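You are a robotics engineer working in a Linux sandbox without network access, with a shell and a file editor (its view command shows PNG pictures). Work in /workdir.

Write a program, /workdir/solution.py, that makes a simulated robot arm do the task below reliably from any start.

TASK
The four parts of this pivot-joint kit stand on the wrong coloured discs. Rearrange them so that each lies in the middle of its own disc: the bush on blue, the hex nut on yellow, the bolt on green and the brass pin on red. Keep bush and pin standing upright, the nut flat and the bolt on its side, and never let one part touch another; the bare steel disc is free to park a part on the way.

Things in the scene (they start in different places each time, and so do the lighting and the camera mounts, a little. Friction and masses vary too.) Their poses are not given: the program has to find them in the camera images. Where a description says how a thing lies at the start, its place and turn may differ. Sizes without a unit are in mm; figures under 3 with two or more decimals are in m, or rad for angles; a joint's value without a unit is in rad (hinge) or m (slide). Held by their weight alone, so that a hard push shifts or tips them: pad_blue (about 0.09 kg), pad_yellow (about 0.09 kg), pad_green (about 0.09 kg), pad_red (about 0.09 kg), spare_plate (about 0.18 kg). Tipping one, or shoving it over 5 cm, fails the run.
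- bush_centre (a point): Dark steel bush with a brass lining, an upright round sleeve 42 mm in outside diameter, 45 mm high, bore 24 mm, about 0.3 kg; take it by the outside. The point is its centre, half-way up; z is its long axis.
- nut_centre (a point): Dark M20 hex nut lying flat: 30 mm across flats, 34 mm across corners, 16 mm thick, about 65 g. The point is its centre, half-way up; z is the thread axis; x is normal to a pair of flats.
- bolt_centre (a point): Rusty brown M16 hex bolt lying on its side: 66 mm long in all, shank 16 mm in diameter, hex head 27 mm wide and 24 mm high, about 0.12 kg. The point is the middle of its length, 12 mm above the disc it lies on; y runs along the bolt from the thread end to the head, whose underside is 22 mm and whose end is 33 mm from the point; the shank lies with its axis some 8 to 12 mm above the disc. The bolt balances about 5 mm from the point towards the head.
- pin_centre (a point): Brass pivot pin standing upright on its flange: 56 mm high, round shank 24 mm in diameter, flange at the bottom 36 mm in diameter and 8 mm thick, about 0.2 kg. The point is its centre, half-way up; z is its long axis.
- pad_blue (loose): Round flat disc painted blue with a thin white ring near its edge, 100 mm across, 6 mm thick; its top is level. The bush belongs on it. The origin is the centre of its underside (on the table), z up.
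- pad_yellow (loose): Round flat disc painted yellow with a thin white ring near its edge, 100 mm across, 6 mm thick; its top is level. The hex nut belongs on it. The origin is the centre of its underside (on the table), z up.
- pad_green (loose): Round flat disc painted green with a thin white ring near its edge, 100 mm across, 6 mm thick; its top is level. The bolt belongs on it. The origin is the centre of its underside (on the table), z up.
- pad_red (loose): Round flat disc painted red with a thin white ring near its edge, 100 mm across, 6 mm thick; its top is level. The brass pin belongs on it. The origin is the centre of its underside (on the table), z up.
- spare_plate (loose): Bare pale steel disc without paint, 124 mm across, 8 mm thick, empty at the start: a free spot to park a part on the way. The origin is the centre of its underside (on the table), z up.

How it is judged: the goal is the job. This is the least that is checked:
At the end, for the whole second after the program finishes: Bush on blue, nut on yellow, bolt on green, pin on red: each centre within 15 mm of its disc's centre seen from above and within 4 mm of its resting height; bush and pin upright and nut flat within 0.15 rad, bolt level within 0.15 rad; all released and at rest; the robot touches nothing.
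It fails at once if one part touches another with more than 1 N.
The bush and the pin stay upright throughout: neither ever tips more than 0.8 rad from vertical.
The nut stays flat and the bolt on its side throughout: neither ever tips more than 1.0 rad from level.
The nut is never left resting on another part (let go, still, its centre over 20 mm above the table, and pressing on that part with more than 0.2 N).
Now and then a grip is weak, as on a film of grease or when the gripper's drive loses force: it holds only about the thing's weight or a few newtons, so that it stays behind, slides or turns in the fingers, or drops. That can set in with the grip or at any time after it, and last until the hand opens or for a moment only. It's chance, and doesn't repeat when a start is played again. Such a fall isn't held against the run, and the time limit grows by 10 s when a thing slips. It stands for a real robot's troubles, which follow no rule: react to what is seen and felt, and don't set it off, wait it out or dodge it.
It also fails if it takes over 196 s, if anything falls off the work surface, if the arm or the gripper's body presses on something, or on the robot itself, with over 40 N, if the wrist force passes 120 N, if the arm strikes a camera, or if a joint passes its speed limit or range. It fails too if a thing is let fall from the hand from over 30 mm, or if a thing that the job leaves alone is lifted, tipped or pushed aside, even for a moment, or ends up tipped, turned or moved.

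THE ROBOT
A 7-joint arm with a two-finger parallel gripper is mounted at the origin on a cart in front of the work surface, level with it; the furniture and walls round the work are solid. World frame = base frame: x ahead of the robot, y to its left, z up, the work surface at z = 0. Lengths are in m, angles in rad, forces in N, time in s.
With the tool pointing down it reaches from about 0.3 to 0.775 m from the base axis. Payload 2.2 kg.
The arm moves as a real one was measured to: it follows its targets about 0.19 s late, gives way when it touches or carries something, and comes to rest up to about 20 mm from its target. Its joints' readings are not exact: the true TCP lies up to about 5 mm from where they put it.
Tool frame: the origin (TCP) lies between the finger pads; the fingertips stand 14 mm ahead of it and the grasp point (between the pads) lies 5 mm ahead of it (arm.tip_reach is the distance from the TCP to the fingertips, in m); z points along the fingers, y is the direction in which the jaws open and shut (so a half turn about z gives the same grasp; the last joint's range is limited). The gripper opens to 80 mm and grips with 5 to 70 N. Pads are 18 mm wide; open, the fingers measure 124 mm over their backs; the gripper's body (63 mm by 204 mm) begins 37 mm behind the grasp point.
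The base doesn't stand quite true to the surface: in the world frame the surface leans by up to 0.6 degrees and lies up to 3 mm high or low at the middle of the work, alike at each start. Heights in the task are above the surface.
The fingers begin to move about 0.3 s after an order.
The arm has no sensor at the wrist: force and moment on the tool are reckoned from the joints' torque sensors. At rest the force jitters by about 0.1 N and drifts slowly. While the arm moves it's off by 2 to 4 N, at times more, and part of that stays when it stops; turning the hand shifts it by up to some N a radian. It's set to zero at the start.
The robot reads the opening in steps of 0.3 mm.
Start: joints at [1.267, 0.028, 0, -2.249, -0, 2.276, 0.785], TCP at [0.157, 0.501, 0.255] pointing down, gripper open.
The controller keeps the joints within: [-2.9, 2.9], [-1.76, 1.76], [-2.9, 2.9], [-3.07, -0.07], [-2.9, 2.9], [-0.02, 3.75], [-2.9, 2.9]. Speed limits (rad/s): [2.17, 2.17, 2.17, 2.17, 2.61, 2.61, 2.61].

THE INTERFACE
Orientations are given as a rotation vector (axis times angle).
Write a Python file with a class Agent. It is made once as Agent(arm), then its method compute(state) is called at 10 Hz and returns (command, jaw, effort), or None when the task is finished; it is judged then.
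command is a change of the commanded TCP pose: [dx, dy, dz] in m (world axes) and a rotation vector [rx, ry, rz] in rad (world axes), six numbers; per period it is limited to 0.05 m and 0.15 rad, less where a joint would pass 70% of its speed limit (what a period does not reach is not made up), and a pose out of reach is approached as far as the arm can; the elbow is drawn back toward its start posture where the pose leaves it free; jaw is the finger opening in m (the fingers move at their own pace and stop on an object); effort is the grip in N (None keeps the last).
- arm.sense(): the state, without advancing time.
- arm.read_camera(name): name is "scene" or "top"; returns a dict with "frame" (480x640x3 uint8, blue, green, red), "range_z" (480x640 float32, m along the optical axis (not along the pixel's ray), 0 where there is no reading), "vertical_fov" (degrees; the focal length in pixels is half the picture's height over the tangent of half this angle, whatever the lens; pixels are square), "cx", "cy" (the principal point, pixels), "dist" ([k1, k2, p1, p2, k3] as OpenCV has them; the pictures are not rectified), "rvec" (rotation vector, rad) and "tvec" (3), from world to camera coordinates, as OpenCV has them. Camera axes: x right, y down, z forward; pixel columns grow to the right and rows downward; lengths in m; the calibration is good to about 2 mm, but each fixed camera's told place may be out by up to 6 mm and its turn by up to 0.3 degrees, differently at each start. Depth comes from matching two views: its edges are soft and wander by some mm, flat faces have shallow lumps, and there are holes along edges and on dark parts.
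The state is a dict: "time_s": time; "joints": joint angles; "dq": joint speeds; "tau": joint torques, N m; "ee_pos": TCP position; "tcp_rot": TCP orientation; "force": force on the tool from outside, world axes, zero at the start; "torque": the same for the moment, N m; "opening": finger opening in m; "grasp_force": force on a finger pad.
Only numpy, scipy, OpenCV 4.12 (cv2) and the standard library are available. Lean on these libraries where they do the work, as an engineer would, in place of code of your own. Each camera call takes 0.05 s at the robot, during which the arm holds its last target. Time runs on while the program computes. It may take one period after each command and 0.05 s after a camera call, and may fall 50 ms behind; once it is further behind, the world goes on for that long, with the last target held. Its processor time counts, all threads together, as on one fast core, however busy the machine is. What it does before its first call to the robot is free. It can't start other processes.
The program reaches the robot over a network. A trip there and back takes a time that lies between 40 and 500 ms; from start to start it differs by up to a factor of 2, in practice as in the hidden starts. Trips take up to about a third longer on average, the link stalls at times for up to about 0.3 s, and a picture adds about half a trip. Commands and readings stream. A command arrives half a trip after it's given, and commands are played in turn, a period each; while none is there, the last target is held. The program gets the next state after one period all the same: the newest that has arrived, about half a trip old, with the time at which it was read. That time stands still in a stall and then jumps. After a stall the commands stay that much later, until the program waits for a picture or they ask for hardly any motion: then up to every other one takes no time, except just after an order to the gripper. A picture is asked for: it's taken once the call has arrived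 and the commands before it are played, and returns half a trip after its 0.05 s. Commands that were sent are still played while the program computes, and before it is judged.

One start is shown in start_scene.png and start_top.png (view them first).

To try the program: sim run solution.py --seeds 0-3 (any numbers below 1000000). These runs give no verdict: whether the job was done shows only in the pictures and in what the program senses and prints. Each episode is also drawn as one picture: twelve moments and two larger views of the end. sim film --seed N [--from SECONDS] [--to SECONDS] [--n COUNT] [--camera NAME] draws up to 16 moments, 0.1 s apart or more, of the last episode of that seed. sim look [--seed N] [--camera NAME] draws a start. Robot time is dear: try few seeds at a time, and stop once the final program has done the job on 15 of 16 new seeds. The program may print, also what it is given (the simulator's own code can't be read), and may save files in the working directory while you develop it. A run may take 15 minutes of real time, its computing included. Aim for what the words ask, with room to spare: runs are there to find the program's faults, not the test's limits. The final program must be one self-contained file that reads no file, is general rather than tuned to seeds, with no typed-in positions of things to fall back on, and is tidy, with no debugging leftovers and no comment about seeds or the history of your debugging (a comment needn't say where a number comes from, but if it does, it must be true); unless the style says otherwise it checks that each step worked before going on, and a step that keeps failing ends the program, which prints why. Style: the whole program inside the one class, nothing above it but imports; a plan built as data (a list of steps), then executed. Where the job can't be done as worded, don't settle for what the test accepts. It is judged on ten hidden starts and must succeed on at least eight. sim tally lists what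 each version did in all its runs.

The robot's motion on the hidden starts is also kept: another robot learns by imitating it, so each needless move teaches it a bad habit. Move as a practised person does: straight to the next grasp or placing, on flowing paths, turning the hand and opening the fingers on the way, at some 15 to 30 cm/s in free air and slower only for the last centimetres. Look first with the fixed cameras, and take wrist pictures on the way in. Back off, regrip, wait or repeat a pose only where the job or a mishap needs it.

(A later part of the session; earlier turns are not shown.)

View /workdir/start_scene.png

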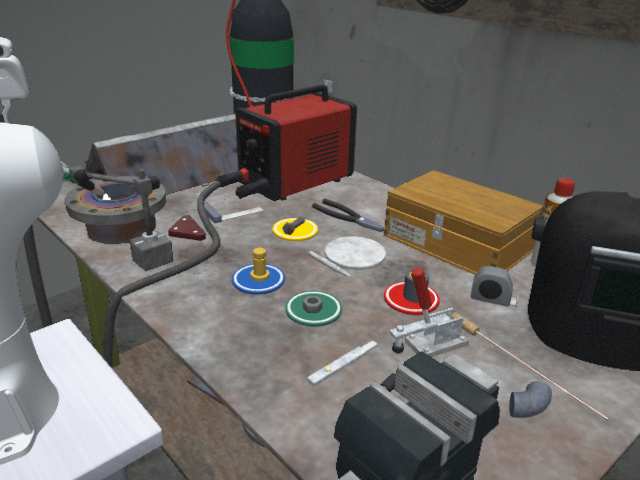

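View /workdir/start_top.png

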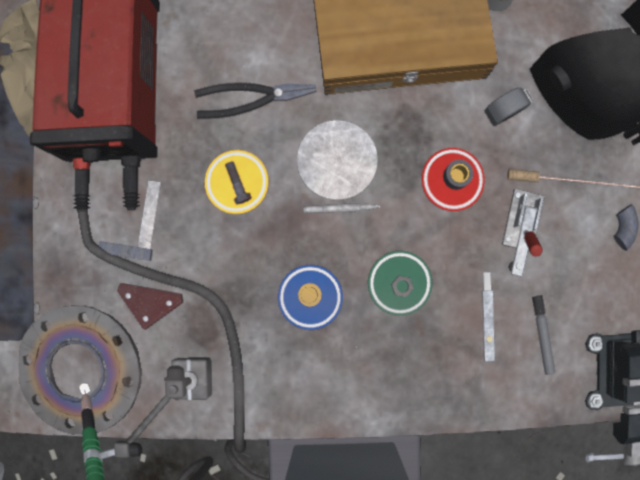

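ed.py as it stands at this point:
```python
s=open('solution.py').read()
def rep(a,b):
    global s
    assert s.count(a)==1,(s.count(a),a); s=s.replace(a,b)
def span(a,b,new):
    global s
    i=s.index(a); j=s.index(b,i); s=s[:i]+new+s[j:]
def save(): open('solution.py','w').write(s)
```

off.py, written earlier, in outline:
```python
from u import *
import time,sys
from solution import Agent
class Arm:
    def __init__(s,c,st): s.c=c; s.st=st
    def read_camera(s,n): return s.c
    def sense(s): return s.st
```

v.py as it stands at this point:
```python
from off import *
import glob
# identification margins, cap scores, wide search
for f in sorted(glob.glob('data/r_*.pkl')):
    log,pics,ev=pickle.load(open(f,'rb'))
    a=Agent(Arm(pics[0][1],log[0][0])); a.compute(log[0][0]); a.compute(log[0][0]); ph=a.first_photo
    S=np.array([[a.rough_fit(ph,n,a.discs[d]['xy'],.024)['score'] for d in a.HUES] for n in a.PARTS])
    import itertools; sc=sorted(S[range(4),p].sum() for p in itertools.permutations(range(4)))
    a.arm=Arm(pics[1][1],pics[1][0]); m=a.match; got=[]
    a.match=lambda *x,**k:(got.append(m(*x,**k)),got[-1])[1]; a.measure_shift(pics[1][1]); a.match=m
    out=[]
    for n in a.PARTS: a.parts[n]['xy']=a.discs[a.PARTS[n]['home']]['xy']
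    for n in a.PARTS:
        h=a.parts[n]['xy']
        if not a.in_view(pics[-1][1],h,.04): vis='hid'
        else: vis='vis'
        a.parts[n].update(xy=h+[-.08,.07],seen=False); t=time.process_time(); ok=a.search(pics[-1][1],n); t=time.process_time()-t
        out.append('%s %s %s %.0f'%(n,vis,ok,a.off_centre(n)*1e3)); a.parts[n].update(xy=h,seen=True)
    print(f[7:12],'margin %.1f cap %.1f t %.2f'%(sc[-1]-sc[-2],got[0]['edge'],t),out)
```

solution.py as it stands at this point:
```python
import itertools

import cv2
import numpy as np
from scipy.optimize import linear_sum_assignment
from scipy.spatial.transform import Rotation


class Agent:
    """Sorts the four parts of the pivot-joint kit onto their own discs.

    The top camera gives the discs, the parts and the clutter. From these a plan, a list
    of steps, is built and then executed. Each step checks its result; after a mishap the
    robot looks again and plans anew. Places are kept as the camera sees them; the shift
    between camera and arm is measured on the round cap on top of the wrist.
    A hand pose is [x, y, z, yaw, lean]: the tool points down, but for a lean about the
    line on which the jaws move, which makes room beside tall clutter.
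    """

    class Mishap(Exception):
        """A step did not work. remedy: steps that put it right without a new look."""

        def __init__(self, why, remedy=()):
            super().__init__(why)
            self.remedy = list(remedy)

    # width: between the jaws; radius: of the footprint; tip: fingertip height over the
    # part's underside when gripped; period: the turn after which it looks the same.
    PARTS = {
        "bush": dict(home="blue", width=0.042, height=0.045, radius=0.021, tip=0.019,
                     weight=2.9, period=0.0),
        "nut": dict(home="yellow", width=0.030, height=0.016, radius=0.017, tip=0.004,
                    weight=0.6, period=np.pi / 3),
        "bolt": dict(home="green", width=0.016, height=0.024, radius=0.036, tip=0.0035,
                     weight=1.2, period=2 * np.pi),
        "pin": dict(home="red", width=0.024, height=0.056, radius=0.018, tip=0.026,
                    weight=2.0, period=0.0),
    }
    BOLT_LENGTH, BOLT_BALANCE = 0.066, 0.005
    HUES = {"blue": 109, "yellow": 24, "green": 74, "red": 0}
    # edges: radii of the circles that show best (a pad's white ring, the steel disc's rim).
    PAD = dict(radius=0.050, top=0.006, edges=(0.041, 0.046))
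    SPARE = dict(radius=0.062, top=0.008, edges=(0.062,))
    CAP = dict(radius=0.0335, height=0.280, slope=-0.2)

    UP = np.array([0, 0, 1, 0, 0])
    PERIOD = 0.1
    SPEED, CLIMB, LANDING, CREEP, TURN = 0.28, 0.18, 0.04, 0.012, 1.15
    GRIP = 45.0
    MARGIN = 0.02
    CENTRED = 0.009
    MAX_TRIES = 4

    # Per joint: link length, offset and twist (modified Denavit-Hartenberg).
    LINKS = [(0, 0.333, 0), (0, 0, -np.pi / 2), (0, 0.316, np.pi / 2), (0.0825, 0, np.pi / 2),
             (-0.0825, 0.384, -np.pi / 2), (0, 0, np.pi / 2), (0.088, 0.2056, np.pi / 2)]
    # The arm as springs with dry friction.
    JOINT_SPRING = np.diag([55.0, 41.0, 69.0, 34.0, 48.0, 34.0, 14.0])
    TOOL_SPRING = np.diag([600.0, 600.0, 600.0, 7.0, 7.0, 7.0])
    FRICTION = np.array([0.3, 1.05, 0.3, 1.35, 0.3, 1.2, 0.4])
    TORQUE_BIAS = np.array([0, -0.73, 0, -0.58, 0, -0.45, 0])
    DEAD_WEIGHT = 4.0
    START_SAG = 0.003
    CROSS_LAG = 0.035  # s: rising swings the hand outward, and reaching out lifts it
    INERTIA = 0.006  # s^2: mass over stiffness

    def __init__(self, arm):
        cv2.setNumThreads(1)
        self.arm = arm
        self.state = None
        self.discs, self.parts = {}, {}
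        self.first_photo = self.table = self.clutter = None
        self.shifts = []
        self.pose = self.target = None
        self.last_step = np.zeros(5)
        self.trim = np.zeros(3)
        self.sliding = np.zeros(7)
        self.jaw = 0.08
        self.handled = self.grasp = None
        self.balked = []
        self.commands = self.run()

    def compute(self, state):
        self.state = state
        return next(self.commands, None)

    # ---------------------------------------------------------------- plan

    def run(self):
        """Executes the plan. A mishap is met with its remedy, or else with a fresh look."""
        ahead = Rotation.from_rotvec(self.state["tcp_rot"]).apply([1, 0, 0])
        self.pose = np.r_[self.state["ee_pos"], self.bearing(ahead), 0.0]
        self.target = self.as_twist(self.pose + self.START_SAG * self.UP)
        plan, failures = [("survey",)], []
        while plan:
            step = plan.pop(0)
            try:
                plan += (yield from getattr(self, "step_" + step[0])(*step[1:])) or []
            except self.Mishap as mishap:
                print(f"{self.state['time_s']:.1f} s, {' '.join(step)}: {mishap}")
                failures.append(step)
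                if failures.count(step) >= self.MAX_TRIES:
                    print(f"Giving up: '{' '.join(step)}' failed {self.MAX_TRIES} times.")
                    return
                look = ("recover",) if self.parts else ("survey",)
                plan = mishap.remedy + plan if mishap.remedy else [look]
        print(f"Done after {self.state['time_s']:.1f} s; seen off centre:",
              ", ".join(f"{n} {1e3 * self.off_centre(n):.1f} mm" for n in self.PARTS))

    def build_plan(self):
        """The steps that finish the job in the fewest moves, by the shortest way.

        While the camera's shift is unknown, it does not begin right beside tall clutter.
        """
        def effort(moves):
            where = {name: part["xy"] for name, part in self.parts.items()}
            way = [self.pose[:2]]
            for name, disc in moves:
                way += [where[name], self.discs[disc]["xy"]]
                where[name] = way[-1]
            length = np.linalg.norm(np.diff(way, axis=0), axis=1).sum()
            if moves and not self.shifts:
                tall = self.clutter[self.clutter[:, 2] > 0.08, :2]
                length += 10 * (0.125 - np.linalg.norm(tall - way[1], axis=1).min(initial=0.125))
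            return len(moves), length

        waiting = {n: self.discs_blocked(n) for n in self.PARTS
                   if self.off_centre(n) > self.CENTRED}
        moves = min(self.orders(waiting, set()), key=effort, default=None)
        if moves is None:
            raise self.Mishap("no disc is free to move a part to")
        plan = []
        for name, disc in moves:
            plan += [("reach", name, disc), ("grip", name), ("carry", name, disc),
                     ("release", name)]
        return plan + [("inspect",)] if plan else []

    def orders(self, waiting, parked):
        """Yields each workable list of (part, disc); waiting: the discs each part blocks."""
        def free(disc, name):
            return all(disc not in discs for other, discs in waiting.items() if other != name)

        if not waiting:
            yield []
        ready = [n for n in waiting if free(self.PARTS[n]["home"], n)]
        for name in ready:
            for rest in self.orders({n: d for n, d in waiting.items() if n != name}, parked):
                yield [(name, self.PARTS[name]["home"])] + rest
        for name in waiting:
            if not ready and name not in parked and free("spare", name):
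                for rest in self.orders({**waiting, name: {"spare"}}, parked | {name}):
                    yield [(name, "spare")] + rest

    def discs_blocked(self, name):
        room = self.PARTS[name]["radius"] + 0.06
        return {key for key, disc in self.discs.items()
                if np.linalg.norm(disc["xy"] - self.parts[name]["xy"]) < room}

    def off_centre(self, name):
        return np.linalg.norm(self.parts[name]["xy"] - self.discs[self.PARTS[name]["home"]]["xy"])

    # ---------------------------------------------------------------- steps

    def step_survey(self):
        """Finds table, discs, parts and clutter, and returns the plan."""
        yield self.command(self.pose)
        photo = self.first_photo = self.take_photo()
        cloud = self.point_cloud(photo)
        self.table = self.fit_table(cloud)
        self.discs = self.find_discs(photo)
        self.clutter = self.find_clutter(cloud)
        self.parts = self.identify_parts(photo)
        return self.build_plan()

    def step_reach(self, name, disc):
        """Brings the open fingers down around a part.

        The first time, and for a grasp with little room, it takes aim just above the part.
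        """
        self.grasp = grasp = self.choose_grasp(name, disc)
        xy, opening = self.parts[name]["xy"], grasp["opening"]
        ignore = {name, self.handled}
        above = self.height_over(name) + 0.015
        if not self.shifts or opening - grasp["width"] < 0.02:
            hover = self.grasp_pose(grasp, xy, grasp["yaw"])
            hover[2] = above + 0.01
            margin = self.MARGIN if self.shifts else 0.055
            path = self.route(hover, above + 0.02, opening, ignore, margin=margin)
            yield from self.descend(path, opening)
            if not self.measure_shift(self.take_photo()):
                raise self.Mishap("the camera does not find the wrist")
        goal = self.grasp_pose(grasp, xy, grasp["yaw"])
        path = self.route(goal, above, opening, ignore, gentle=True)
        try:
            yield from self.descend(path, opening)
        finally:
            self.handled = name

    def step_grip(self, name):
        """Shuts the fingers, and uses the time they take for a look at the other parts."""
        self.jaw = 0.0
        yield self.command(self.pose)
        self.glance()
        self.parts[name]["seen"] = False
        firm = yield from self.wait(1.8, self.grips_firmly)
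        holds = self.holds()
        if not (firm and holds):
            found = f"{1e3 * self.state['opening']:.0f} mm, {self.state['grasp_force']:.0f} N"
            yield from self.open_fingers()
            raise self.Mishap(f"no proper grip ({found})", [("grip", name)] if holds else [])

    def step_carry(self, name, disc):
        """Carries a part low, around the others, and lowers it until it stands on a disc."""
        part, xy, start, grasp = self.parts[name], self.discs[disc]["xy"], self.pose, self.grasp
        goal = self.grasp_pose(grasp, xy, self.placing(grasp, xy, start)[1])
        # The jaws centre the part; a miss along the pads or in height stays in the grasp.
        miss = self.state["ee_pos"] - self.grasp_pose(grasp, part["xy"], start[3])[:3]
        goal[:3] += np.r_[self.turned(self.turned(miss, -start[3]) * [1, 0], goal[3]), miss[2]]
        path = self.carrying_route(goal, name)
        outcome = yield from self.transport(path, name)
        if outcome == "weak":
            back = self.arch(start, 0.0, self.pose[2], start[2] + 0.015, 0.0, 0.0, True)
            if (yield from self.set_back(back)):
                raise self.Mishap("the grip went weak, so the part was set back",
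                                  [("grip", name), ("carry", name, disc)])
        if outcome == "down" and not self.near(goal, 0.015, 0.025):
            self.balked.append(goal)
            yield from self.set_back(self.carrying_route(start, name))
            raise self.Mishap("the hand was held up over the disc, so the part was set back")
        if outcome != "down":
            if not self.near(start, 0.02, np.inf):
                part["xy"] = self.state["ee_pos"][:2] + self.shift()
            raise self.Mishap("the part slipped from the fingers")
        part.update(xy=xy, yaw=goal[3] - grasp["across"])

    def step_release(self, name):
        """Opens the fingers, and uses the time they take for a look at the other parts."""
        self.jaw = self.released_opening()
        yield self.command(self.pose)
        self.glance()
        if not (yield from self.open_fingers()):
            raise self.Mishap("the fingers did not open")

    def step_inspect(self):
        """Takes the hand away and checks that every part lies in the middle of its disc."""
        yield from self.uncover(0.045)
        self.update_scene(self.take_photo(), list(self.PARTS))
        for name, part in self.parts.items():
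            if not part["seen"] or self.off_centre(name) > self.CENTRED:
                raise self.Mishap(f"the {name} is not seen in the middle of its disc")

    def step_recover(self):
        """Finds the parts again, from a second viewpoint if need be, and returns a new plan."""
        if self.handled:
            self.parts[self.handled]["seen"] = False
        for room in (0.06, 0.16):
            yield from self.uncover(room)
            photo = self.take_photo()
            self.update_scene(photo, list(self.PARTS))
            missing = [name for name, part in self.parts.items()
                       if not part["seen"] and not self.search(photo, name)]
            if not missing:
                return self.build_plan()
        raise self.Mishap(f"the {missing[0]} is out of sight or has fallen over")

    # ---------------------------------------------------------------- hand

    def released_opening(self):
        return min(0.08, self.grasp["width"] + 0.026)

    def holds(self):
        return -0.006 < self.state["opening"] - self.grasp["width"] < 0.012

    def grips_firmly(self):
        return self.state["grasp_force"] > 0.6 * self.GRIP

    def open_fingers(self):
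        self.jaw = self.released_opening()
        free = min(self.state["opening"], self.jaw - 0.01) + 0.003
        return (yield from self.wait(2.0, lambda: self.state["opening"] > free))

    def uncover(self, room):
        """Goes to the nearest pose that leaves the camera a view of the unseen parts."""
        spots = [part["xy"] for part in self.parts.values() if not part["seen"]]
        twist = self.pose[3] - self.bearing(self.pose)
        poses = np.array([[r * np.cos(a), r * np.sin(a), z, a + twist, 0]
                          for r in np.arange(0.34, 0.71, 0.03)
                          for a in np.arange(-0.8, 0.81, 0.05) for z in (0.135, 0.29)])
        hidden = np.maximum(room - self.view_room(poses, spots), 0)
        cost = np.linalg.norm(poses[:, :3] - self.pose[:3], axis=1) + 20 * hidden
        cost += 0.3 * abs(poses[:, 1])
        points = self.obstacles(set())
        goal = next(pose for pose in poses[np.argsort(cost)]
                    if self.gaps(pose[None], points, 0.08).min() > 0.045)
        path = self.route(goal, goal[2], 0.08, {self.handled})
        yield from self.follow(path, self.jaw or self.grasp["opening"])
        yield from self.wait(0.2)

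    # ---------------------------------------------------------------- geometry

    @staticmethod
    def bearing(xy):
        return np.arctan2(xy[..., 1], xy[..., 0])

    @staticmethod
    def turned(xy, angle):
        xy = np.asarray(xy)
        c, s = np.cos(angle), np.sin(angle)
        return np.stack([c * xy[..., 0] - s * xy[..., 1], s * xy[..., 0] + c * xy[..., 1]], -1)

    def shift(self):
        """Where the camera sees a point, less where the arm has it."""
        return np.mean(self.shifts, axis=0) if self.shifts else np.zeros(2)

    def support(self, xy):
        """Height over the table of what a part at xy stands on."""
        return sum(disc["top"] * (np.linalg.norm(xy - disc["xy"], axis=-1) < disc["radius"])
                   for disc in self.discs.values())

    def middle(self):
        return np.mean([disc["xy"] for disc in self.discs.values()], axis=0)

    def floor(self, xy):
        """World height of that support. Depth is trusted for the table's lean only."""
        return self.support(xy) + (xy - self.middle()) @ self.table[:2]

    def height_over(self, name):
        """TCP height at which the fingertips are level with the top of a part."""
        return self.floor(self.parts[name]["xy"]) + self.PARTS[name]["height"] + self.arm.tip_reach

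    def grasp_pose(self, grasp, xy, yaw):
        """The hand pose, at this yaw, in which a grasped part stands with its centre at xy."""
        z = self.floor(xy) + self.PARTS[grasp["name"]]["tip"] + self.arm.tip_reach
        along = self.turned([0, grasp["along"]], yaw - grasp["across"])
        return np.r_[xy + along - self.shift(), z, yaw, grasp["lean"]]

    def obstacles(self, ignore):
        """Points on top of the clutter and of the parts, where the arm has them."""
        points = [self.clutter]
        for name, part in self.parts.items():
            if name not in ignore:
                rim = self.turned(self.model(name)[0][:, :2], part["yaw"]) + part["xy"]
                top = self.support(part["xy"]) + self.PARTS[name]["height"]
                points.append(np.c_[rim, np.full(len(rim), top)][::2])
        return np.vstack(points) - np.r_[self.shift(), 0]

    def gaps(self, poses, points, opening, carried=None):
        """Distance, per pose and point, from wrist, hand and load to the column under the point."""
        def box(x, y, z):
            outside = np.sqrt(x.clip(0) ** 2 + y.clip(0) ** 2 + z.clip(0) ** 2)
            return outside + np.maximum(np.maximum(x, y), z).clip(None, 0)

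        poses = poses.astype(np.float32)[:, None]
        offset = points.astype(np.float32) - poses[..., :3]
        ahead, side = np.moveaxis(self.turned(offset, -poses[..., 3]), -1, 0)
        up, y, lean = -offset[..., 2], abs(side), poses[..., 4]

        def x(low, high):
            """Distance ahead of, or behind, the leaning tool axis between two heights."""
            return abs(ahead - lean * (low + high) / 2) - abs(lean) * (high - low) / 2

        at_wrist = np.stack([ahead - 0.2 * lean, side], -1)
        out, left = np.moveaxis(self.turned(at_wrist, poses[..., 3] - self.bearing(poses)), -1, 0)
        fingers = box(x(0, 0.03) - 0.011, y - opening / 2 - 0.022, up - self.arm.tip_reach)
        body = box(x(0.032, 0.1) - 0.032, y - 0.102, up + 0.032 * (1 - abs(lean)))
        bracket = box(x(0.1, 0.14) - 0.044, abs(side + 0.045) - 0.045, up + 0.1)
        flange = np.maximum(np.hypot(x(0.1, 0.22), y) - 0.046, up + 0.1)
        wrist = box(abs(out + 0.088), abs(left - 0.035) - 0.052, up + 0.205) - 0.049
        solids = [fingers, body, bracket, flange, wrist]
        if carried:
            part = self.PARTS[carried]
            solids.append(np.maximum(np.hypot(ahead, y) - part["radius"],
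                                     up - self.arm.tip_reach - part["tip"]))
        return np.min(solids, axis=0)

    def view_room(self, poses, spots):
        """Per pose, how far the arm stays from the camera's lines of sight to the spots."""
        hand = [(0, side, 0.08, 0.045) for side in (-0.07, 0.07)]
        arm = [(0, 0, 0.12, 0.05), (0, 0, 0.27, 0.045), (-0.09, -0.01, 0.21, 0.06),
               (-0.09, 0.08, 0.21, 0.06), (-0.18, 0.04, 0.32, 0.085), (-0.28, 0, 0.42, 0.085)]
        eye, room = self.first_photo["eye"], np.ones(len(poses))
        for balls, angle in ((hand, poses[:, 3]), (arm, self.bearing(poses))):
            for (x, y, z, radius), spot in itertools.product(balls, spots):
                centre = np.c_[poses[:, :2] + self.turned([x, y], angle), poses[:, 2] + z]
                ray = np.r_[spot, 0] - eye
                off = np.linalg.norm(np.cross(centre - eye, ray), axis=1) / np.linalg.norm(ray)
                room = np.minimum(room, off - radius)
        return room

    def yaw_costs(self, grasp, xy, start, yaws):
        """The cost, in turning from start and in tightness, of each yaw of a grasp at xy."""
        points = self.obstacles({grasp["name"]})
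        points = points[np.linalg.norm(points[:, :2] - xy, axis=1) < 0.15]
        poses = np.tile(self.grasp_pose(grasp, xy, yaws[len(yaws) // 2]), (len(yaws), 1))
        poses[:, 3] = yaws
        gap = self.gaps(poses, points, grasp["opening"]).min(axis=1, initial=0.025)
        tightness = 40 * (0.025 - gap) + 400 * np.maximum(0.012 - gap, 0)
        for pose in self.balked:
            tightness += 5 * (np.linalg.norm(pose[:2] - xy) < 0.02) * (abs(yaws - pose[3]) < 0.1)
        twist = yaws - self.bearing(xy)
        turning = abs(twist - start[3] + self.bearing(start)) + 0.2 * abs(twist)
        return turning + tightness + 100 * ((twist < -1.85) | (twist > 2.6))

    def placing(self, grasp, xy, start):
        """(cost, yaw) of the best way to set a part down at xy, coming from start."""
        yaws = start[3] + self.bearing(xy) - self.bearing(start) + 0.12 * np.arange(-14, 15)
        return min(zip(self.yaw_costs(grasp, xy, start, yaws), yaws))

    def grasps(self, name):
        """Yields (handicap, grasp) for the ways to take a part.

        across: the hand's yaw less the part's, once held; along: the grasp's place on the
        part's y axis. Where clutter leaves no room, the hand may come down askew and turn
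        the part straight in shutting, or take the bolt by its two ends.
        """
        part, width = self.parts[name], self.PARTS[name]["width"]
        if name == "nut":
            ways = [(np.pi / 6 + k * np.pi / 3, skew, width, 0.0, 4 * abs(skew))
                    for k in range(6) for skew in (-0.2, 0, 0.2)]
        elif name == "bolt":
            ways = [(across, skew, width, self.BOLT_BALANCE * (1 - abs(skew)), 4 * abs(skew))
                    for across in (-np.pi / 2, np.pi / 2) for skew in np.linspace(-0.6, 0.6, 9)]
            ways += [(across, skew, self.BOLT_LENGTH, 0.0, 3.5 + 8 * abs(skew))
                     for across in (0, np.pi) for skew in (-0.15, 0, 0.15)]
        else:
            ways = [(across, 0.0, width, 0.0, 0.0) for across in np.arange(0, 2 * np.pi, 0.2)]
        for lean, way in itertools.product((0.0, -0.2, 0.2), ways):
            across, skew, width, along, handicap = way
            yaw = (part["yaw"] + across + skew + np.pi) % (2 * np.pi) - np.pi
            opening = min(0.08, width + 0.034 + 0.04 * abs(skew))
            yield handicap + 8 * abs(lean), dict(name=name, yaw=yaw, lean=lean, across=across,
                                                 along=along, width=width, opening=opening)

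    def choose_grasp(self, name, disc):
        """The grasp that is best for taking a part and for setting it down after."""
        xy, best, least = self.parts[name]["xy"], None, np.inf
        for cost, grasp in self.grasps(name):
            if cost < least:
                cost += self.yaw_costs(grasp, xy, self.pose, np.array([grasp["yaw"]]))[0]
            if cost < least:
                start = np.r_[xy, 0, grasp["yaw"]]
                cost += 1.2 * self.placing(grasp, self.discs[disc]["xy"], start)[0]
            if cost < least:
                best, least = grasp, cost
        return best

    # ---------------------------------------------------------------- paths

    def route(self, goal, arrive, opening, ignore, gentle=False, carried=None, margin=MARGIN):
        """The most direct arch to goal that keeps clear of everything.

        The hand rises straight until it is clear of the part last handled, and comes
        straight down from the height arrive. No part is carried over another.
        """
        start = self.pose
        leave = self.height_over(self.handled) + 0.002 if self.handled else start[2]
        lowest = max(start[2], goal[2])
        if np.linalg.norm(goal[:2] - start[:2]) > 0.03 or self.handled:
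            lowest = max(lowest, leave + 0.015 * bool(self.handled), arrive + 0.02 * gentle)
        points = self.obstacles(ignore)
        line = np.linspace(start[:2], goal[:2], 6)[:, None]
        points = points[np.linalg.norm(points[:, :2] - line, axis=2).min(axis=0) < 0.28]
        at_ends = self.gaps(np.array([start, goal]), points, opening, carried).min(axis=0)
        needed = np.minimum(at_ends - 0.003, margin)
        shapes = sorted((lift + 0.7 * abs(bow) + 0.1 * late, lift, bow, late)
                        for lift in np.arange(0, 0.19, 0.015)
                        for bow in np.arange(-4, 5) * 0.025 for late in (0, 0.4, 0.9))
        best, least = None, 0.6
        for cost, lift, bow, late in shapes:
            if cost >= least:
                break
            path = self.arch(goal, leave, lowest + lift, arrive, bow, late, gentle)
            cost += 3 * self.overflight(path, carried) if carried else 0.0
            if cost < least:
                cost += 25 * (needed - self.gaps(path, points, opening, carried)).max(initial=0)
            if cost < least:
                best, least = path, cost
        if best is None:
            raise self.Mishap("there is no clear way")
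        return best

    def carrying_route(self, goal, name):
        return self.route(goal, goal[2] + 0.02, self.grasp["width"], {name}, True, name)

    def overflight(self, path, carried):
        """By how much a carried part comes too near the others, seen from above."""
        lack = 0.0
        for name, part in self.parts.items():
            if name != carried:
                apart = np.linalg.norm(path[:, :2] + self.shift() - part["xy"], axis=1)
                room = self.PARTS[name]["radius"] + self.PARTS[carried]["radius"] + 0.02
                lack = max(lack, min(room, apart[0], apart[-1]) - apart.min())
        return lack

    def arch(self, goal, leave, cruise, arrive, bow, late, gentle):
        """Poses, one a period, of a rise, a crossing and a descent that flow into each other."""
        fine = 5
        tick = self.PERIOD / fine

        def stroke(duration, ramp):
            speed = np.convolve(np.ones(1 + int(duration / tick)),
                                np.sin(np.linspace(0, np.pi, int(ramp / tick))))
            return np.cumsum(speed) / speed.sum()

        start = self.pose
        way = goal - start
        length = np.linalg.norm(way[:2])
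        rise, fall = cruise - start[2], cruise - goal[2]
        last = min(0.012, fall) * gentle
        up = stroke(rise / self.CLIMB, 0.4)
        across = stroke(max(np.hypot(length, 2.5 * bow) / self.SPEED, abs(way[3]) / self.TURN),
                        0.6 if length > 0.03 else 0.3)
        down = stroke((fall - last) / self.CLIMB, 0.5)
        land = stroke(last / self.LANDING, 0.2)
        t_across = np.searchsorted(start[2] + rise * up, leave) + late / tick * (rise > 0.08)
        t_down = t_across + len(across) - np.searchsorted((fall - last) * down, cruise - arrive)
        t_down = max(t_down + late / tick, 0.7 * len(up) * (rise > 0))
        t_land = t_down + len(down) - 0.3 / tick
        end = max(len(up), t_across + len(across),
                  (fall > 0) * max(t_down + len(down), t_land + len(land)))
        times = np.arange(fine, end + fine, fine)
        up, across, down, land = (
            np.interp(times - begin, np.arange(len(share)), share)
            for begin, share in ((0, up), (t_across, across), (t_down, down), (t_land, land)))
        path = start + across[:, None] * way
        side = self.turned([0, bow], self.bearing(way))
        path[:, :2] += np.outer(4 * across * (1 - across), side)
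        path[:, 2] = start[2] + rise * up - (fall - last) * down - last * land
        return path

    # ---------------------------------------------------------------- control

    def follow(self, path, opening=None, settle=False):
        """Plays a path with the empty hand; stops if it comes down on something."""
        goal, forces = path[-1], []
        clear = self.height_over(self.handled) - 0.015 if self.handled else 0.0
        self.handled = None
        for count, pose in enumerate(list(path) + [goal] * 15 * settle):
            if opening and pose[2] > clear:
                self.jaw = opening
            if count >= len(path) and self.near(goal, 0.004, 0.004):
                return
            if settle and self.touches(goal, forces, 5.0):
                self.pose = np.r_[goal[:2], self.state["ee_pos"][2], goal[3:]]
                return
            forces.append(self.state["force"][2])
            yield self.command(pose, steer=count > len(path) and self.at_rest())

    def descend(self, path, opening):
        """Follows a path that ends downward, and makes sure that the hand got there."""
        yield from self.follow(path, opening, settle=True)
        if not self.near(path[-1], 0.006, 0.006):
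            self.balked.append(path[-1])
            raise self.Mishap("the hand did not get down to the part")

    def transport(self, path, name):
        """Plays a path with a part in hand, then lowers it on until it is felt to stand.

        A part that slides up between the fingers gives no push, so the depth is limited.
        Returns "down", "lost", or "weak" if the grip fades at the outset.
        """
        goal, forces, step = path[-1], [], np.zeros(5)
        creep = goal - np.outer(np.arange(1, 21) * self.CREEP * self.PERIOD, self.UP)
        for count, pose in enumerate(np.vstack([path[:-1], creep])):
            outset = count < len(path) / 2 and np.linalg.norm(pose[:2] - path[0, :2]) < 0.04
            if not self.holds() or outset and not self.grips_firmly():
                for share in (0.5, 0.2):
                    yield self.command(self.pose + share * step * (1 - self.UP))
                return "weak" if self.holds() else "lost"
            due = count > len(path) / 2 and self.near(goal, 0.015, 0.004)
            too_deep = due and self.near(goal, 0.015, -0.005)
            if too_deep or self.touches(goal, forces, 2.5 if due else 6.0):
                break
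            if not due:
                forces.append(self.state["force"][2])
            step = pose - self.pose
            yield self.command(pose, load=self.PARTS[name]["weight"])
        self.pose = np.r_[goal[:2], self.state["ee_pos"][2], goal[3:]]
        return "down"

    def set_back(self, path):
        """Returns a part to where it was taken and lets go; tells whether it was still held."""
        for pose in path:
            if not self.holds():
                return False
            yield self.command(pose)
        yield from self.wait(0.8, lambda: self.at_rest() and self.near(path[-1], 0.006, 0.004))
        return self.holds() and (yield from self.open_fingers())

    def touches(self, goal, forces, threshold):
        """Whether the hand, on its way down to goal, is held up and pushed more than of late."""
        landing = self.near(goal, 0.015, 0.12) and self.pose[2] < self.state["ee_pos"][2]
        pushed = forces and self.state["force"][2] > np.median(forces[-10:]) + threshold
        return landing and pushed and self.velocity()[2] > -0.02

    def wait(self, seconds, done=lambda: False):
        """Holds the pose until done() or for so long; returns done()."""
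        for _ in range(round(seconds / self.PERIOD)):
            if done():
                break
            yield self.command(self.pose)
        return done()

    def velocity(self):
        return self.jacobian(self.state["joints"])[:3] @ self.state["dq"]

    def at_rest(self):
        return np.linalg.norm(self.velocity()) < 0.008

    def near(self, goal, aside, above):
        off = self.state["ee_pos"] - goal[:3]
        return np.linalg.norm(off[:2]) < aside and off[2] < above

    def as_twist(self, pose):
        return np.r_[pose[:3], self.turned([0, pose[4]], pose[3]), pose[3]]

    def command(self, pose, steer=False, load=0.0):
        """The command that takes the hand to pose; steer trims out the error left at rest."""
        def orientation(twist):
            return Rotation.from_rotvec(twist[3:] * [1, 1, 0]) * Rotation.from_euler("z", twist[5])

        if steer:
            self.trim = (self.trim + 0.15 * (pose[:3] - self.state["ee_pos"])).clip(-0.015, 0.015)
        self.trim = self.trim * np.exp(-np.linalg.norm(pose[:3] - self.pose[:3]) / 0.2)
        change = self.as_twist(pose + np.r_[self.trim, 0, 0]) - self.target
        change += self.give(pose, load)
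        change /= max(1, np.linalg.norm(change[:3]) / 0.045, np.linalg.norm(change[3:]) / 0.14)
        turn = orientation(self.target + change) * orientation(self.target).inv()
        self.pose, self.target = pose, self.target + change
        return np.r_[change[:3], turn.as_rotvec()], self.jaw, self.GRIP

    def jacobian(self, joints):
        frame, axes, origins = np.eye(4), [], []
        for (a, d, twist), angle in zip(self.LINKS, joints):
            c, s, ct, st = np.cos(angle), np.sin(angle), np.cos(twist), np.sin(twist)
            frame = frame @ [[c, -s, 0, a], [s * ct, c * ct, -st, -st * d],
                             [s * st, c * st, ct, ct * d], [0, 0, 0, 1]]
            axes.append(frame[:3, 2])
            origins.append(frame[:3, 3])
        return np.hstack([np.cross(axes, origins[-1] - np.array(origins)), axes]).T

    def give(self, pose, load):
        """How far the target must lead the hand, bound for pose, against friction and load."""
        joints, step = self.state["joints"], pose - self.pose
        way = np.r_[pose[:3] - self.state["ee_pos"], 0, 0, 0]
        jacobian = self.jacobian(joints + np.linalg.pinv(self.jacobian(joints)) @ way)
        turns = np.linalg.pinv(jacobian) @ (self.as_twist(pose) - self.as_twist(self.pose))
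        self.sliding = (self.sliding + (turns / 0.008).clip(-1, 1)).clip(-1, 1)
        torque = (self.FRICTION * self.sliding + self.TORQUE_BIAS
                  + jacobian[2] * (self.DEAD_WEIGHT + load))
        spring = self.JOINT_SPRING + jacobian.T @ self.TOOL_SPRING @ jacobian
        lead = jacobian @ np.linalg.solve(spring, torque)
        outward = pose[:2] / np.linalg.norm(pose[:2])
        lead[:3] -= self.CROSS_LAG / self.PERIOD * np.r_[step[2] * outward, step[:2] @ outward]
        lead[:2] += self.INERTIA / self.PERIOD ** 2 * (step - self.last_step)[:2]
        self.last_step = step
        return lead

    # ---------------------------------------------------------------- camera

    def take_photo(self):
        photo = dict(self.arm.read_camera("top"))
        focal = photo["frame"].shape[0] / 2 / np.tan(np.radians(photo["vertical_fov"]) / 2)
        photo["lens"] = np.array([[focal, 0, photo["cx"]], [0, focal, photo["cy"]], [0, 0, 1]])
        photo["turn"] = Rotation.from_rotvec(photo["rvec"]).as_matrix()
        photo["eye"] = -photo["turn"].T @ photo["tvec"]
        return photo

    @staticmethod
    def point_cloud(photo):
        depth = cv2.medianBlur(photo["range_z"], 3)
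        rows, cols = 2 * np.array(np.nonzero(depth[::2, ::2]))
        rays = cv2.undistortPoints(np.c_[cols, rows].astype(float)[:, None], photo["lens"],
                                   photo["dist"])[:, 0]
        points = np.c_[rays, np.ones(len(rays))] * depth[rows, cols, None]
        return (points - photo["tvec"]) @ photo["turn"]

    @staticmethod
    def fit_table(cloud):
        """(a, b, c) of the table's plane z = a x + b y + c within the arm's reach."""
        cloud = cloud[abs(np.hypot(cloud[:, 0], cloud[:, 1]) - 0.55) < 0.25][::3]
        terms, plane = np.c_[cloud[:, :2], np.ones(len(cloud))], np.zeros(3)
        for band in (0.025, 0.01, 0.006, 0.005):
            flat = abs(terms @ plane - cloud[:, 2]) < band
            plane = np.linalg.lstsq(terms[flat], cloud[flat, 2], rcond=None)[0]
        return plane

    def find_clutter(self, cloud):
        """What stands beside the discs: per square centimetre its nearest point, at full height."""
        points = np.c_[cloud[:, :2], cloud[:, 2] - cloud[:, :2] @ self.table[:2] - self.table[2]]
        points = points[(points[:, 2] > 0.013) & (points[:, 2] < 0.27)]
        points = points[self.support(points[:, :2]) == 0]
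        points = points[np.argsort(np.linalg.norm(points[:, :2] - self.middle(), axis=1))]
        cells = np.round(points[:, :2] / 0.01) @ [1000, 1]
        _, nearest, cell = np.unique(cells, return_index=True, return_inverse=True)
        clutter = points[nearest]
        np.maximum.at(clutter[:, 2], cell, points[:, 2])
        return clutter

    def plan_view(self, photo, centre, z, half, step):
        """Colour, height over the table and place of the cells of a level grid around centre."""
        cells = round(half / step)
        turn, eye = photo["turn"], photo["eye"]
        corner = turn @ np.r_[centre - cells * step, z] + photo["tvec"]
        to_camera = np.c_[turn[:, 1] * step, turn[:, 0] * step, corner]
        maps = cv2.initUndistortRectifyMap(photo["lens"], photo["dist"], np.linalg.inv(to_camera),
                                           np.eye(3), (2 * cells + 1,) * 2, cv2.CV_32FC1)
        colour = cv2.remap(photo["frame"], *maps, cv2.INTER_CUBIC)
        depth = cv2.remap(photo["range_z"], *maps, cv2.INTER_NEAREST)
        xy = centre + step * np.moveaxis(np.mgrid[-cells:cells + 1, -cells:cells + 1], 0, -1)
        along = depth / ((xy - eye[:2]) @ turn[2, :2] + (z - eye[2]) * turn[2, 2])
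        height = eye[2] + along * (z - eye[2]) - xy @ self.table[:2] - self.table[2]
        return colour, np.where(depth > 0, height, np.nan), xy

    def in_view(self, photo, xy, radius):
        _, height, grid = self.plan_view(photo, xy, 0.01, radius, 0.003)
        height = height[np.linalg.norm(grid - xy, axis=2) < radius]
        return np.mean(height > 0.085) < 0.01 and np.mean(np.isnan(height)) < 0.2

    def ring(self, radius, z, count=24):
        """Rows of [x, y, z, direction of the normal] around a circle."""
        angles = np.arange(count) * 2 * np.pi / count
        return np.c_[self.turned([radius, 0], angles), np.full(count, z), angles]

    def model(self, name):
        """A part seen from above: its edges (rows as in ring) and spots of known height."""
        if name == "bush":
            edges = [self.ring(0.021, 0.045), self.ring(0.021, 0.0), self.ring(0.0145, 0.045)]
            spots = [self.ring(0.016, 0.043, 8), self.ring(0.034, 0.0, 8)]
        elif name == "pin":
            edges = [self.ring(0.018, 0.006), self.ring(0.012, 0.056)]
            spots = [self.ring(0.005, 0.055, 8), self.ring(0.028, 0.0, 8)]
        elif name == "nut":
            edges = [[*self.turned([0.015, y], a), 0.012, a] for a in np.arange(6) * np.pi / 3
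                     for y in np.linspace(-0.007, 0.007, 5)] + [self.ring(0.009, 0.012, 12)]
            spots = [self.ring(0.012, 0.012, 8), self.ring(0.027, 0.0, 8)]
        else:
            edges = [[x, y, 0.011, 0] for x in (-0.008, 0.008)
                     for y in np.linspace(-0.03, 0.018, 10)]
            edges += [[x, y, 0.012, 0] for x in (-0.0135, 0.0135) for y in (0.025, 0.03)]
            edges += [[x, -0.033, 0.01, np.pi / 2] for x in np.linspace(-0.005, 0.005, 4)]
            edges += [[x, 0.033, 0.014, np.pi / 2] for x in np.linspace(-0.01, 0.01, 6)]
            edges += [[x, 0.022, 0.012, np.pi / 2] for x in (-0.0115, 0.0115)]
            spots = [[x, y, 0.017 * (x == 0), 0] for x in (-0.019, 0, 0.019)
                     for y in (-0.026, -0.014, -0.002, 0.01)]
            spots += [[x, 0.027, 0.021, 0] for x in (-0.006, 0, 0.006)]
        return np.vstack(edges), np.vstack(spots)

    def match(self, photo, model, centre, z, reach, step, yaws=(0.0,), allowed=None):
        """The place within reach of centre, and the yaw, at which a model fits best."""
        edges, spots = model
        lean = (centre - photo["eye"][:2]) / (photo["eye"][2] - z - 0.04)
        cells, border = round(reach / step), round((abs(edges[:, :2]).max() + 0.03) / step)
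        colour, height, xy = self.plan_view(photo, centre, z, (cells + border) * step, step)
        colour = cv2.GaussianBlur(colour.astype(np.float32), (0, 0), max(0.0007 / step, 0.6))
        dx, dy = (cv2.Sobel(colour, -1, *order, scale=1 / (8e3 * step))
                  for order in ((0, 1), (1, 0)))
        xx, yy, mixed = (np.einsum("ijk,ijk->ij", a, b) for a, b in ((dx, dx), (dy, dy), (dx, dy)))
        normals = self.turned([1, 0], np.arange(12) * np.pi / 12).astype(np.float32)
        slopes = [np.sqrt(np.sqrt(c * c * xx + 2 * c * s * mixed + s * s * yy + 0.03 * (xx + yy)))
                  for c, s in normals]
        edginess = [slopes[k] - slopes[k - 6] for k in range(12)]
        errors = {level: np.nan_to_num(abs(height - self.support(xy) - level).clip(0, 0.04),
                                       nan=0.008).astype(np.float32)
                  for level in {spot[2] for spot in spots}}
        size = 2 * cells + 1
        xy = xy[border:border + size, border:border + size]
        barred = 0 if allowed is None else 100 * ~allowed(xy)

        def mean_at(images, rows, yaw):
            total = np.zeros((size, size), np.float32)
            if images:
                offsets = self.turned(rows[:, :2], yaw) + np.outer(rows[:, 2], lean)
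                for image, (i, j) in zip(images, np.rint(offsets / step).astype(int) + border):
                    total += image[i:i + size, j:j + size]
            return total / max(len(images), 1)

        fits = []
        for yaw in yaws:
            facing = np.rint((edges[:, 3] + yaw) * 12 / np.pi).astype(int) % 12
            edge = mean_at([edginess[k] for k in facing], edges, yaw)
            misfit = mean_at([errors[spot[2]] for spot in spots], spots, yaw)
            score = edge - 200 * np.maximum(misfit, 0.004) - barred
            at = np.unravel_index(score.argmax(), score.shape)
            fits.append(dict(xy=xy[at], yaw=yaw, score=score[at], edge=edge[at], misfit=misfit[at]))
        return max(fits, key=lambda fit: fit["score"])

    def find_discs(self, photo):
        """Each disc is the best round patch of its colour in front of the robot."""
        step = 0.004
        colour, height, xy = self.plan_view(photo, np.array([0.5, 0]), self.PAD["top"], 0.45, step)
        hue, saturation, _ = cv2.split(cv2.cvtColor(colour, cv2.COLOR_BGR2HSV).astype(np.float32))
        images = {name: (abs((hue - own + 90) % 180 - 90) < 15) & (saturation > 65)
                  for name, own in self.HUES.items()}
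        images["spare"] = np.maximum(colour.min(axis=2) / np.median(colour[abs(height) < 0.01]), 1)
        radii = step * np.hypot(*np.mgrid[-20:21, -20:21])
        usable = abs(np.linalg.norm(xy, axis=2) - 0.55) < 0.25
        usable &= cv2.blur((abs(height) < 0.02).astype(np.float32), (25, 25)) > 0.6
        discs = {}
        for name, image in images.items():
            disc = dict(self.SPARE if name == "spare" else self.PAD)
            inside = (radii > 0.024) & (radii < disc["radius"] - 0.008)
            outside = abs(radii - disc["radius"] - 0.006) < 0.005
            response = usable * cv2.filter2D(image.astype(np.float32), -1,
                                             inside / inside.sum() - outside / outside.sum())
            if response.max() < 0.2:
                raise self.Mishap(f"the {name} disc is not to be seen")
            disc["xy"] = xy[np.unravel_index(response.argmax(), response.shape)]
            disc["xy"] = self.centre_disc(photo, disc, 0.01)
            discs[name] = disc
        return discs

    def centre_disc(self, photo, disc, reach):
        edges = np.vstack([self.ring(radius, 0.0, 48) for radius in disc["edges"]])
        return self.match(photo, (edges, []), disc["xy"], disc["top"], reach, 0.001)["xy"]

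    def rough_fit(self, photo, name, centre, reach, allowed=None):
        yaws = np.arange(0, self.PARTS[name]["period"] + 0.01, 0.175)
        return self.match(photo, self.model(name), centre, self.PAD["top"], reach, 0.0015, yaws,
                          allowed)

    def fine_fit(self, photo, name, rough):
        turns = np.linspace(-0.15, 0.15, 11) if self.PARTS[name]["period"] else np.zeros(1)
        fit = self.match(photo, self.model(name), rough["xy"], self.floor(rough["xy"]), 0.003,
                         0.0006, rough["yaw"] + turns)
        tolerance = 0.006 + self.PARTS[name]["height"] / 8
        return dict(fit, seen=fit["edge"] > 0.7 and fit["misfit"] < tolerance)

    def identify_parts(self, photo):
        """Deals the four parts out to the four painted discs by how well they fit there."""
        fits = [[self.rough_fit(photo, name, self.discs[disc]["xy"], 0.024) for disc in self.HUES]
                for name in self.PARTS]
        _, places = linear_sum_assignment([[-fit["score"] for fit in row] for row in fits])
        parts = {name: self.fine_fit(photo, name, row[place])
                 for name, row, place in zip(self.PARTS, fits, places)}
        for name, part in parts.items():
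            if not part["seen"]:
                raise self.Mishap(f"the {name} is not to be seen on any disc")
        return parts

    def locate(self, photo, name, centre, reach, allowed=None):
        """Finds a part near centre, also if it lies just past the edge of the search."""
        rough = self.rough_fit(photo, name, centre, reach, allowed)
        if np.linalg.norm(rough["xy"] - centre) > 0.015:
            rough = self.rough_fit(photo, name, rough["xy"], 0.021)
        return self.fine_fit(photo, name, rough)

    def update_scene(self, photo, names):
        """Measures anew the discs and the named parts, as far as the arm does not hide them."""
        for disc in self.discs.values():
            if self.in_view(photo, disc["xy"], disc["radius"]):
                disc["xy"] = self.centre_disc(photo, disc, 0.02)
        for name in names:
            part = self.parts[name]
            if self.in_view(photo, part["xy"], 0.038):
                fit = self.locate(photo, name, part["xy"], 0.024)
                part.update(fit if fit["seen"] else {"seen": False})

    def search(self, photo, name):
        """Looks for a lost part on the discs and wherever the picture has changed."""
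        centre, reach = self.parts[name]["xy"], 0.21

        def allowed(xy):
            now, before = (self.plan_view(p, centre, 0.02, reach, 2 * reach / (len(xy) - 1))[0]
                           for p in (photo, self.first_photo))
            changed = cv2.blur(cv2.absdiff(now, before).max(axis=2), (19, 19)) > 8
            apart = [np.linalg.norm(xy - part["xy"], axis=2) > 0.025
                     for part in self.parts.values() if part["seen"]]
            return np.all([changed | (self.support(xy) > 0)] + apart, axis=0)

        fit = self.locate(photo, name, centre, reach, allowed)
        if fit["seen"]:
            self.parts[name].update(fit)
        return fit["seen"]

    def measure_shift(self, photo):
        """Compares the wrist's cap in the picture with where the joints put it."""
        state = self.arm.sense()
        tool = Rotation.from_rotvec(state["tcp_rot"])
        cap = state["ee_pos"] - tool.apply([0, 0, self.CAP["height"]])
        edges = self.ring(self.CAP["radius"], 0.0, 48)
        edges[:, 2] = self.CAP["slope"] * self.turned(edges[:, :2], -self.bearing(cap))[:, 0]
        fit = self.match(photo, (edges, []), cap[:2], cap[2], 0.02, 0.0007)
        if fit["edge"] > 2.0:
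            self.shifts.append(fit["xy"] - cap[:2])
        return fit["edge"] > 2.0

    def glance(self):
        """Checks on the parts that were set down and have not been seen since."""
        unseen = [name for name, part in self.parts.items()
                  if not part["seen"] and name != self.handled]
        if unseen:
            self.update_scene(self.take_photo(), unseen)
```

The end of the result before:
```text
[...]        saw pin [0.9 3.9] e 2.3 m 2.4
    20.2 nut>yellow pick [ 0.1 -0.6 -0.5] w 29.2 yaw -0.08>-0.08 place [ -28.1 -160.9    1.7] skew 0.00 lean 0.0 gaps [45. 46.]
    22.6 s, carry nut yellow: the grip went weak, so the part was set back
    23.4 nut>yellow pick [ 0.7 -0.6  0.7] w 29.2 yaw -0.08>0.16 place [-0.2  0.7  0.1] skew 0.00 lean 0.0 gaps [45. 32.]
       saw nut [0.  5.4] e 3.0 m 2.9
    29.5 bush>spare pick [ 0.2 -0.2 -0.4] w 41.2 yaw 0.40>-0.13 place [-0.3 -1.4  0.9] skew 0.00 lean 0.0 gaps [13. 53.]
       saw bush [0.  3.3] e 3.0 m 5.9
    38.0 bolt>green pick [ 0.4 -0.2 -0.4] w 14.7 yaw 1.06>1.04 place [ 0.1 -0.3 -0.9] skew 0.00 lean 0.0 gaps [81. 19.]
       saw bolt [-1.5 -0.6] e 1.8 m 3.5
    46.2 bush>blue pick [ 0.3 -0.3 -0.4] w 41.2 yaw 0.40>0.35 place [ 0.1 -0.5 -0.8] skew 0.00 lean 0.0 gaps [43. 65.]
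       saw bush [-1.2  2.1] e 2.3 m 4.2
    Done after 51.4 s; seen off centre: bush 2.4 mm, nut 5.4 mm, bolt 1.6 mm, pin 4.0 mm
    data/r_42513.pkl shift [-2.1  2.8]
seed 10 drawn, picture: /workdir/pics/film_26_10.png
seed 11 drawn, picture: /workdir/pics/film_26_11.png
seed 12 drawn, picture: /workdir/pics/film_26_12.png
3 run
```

```bash
cd /workdir; python3 - <<'E'
from ed import *
span('        def allowed(xy)','    def measure_shift','''        def allowed(xy):
            step = 2 * reach / (len(xy) - 1)
            now, height, _ = self.plan_view(photo, centre, 0.02, reach, step)
            before = self.plan_view(self.first_photo, centre, 0.02, reach, step)[0]
            changed = cv2.absdiff(now, before).max(axis=2) > 10
            likely = (cv2.blur(changed.astype(np.float32), (19, 19)) > 0.2) | (self.support(xy) > 0)
            by_arm = cv2.dilate((height > 0.085).astype(np.uint8), np.ones((41, 41))) > 0
            apart = [np.linalg.norm(xy - part["xy"], axis=2) > self.PARTS[other]["radius"] + 0.01
                     for other, part in self.parts.items() if other != name]
            return np.all([likely, ~by_arm] + apart, axis=0)

        fit = self.locate(photo, name, centre, reach, allowed)
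        sure = fit["seen"] and fit["score"] > 0.1
        if sure:
            self.parts[name].update(fit)
        return sure

''')
rep('''    CAP = dict(radius=0.0335, height=0.280, slope=-0.2)''','''    # The wrist's cap as the camera shows it: height over the TCP, place left of the tool axis.
    CAP = dict(radius=0.0335, height=0.280, left=-0.0018, slope=-0.2)''')
rep('''        edges = self.ring(self.CAP["radius"]''','''        cap[:2] += self.turned([0, self.CAP["left"]], self.bearing(cap))
        edges = self.ring(self.CAP["radius"]''')
save()
E
cat > v.py <<'E'
from off import *
import glob
worst={}
for f in sorted(glob.glob('data/r_*.pkl')):
    if '04432' in f: continue
    log,pics,ev=pickle.load(open(f,'rb'))
    a=Agent(Arm(pics[0][1],log[0][0])); a.compute(log[0][0]); a.compute(log[0][0]); ph=pics[-1][1]
    d0={n:d['xy'] for n,d in a.discs.items()}; a.update_scene(ph,[])
    m=a.locate; got=[]; a.locate=lambda *x,**k:(got.append(m(*x,**k)),got[-1])[1]
    out=[]
    for n in a.PARTS: a.parts[n]['xy']=a.discs[a.PARTS[n]['home']]['xy']
    for n in a.PARTS:
        h=a.parts[n]['xy']; vis='vis' if a.in_view(ph,h,.04) else 'hid'
        a.parts[n].update(xy=h+[-.08,.07],seen=False); ok=a.search(ph,n)
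        if vis=='hid' or not ok or a.off_centre(n)>.006: out.append('%s %s %s %.0f e%.1f m%.1f'%(n,vis,ok,a.off_centre(n)*1e3,got[-1]['edge'],got[-1]['misfit']*1e3))
        a.parts[n].update(xy=h,seen=True)
    # local search where no part is
    D=[d['xy'] for d in a.discs.values()]; fp=[]
    for c in [D[4]]+[(D[i]+D[j])/2 for i in range(5) for j in range(i)]:
        if a.in_view(ph,c,.038):
            for n in a.PARTS:
                r=m(ph,n,c,.024)
                if r['seen'] and np.linalg.norm(r['xy']-a.parts[n]['xy'])>.012: fp.append('%s e%.1f m%.1f near %s'%(n,r['edge'],r['misfit']*1e3,min((round(np.linalg.norm(r['xy']-p['xy'])*1e3),k) for k,p in a.parts.items())))
    print(f[7:12],'disc moved %.1f'%(1e3*max(np.linalg.norm(d['xy']-d0[n]) for n,d in a.discs.items())),out,'FP',fp)
E
OMP_NUM_THREADS=1 python3 v.py
```

```text
03636 disc moved 0.0 ['nut hid False 106 e0.7 m4.1', 'pin hid False 106 e0.3 m4.6'] FP ["bolt e0.8 m5.3 near (142, 'bush')"]
15051 disc moved 0.0 ['nut hid False 106 e1.0 m7.2'] FP ["bolt e0.8 m3.6 near (118, 'nut')"]
22199 disc moved 0.0 [] FP ["nut e0.9 m5.6 near (34, 'pin')", "bolt e1.0 m7.9 near (55, 'pin')", "bolt e0.8 m7.4 near (54, 'nut')", "bolt e0.8 m9.0 near (79, 'pin')", "bolt e0.9 m8.7 near (58, 'bolt')", "bolt e0.7 m8.5 near (53, 'bush')", "bolt e0.8 m6.3 near (119, 'pin')"]
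31409 disc moved 0.0 [] FP ["bolt e0.7 m7.4 near (54, 'pin')", "bolt e0.8 m8.5 near (105, 'bush')", "nut e0.8 m5.6 near (33, 'bush')", "bolt e0.7 m7.9 near (111, 'bolt')"]
42513 disc moved 0.0 [] FP ["bolt e0.8 m8.6 near (130, 'nut')", "bolt e0.8 m5.7 near (13, 'nut')", "bolt e0.8 m5.6 near (131, 'pin')"]
51595 disc moved 1.0 ['nut hid False 106 e0.6 m4.3', 'bolt hid False 106 e1.1 m6.1'] FP ["bolt e0.8 m6.5 near (93, 'nut')"]
63389 disc moved 0.0 ['nut hid False 106 e0.8 m4.1', 'bolt hid True 129 e1.4 m5.5', 'pin hid False 106 e0.5 m5.5'] FP ["bolt e0.8 m5.8 near (149, 'bush')"]
68651 disc moved 0.0 [] FP ["bolt e0.7 m7.5 near (55, 'bolt')", "bolt e0.7 m7.3 near (54, 'nut')", "bolt e0.8 m4.5 near (112, 'nut')", "bolt e0.9 m7.0 near (55, 'pin')", "bolt e0.8 m6.5 near (15, 'nut')"]
68884 disc moved 0.0 ['nut hid False 106 e0.9 m3.7', 'bolt hid True 270 e1.4 m2.8', 'pin hid False 106 e0.6 m5.5'] FP ["bolt e0.8 m6.6 near (114, 'bolt')"]
78943 disc moved 0.0 ['pin vis True 7 e2.1 m2.7'] FP ["bolt e0.8 m8.9 near (209, 'pin')", "bolt e0.8 m5.0 near (94, 'nut')", "bolt e0.8 m8.5 near (54, 'nut')", "bolt e0.7 m6.2 near (52, 'pin')", "bolt e0.9 m6.3 near (92, 'nut')", "bolt e0.7 m6.9 near (70, 'nut')", "bolt e0.8 m7.0 near (52, 'pin')", "bolt e0.9 m6.4 near (12, 'nut')"]
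81238 disc moved 0.0 ['bush hid False 106 e0.5 m18.4'] FP ["bolt e0.8 m6.4 near (53, 'pin')", "bolt e1.1 m7.0 near (55, 'bolt')"]
82438 disc moved 0.0 ['pin hid False 106 e0.9 m18.9'] FP ["bolt e0.7 m5.8 near (133, 'nut')", "bolt e0.8 m6.2 near (150, 'bolt')", "bolt e0.9 m7.1 near (97, 'nut')"]
```

```bash
cd /workdir; python3 - <<'E'
from ed import *
span('        tolerance = 0.006','    def identify_parts','''        return dict(fit, seen=self.convincing(photo, name, fit))

    def convincing(self, photo, name, fit):
        """Whether a fit is sharp, stands out as the part does, and is not a piece of clutter."""
        xy, spots = fit["xy"], self.model(name)[1]
        raised, top = spots[:, 2] > 0, spots[:, 2].max()
        at = tuple(np.rint(self.turned(spots[:, :2], fit["yaw"]).T / 0.001).astype(int) + 40)
        colour, height, _ = self.plan_view(photo, xy, top, 0.04, 0.001)
        before = self.plan_view(self.first_photo, xy, top, 0.04, 0.001)[0]
        new = np.median(cv2.absdiff(colour, before)[at][raised].max(axis=1)) > 6
        height = cv2.medianBlur(np.nan_to_num(height).astype(np.float32), 5)[at]
        relief = np.median(height[raised]) - np.median(height[~raised])
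        return (fit["edge"] > (1.2 if name == "bolt" else 0.8) and fit["misfit"] < 0.006 + top / 8
                and 0.45 < relief / np.median(spots[raised, 2]) < 1.7
                and (new or self.support(xy) > 0))

''')
rep('''        sure = fit["seen"] and fit["score"] > 0.1
        if sure:
            self.parts[name].update(fit)
        return sure
''','''        if fit["seen"]:
            self.parts[name].update(fit)
        return fit["seen"]
''')
rep('''        return self.fine_fit(photo, name, rough)
''','''        fit = self.fine_fit(photo, name, rough)
        fit["seen"] &= all(np.linalg.norm(fit["xy"] - part["xy"]) > 0.025
                           for other, part in self.parts.items() if other != name)
        return fit
''')
save()
E
OMP_NUM_THREADS=1 python3 v.py
cat > w.py <<'E'
import re
src=open('solution.py').read().replace('        return (fit["edge"] > (1.2','        self.last=(fit["edge"],fit["misfit"]*1e3,relief/np.median(spots[raised,2]))\n        return (fit["edge"] > (1.2')
from off import *
exec(src)
import glob
S={n:[] for n in Agent.PARTS}
for f in sorted(glob.glob('data/r_*.pkl')):
    log,pics,ev=pickle.load(open(f,'rb'))
    a=Agent(Arm(pics[0][1],log[0][0])); a.compute(log[0][0]); a.compute(log[0][0])
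    known=[(n,p['xy']) for n,p in a.parts.items()]+[(e[1],e[2]) for e in ev if e[0]=='saw']
    for _,ph in pics:
        for n,xy in known:
            if a.in_view(ph,xy,.038):
                r=a.fine_fit(ph,n,a.rough_fit(ph,n,xy,.012))
                if np.linalg.norm(r['xy']-xy)<.003 and r['score']>.25: S[n].append(a.last+(r['seen'],))
for n,v in S.items():
    v=np.array(v,float); print(n,len(v),np.percentile(v[v[:,3]>0],[0,2,50,100],axis=0).T.round(2).tolist(),'rejected',v[v[:,3]==0].round(2).tolist())
E
OMP_NUM_THREADS=1 python3 w.py
```

```text
03636 disc moved 0.0 ['nut hid False 106 e0.7 m4.1', 'pin hid False 106 e0.3 m4.6'] FP []
15051 disc moved 0.0 ['nut hid False 106 e1.0 m7.2'] FP []
22199 disc moved 0.0 [] FP []
31409 disc moved 0.0 [] FP []
42513 disc moved 0.0 [] FP []
51595 disc moved 1.0 ['nut hid False 106 e0.6 m4.3', 'bolt hid False 106 e1.1 m6.1'] FP []
63389 disc moved 0.0 ['nut hid False 106 e0.8 m4.1', 'bolt hid False 106 e1.4 m5.5', 'pin hid False 106 e0.5 m5.5'] FP []
68651 disc moved 0.0 [] FP []
68884 disc moved 0.0 ['nut hid True 188 e0.9 m3.7', 'bolt hid True 270 e1.4 m2.8', 'pin hid False 106 e0.6 m5.5'] FP []
78943 disc moved 0.0 ['pin vis True 7 e2.1 m2.7'] FP []
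81238 disc moved 0.0 ['bush hid False 106 e0.5 m18.4'] FP []
82438 disc moved 0.0 ['pin hid False 106 e0.9 m18.9'] FP []
bush 75 [[1.89, 1.95, 2.38, 3.02], [3.05, 3.48, 4.73, 7.07], [0.75, 0.77, 0.83, 0.93], [1.0, 1.0, 1.0, 1.0]] rejected []
nut 82 [[1.71, 1.73, 2.73, 3.48], [1.92, 2.16, 2.9, 4.48], [0.47, 0.54, 0.77, 1.07], [1.0, 1.0, 1.0, 1.0]] rejected [[3.34, 3.84, 0.36, 0.0], [3.12, 4.01, 0.41, 0.0]]
bolt 86 [[1.66, 1.72, 2.23, 3.99], [1.6, 1.7, 3.14, 4.58], [0.72, 0.74, 0.92, 1.16], [1.0, 1.0, 1.0, 1.0]] rejected []
pin 71 [[1.15, 1.33, 2.41, 3.36], [1.85, 2.25, 3.3, 5.94], [0.84, 0.85, 0.96, 1.02], [1.0, 1.0, 1.0, 1.0]] rejected []
```

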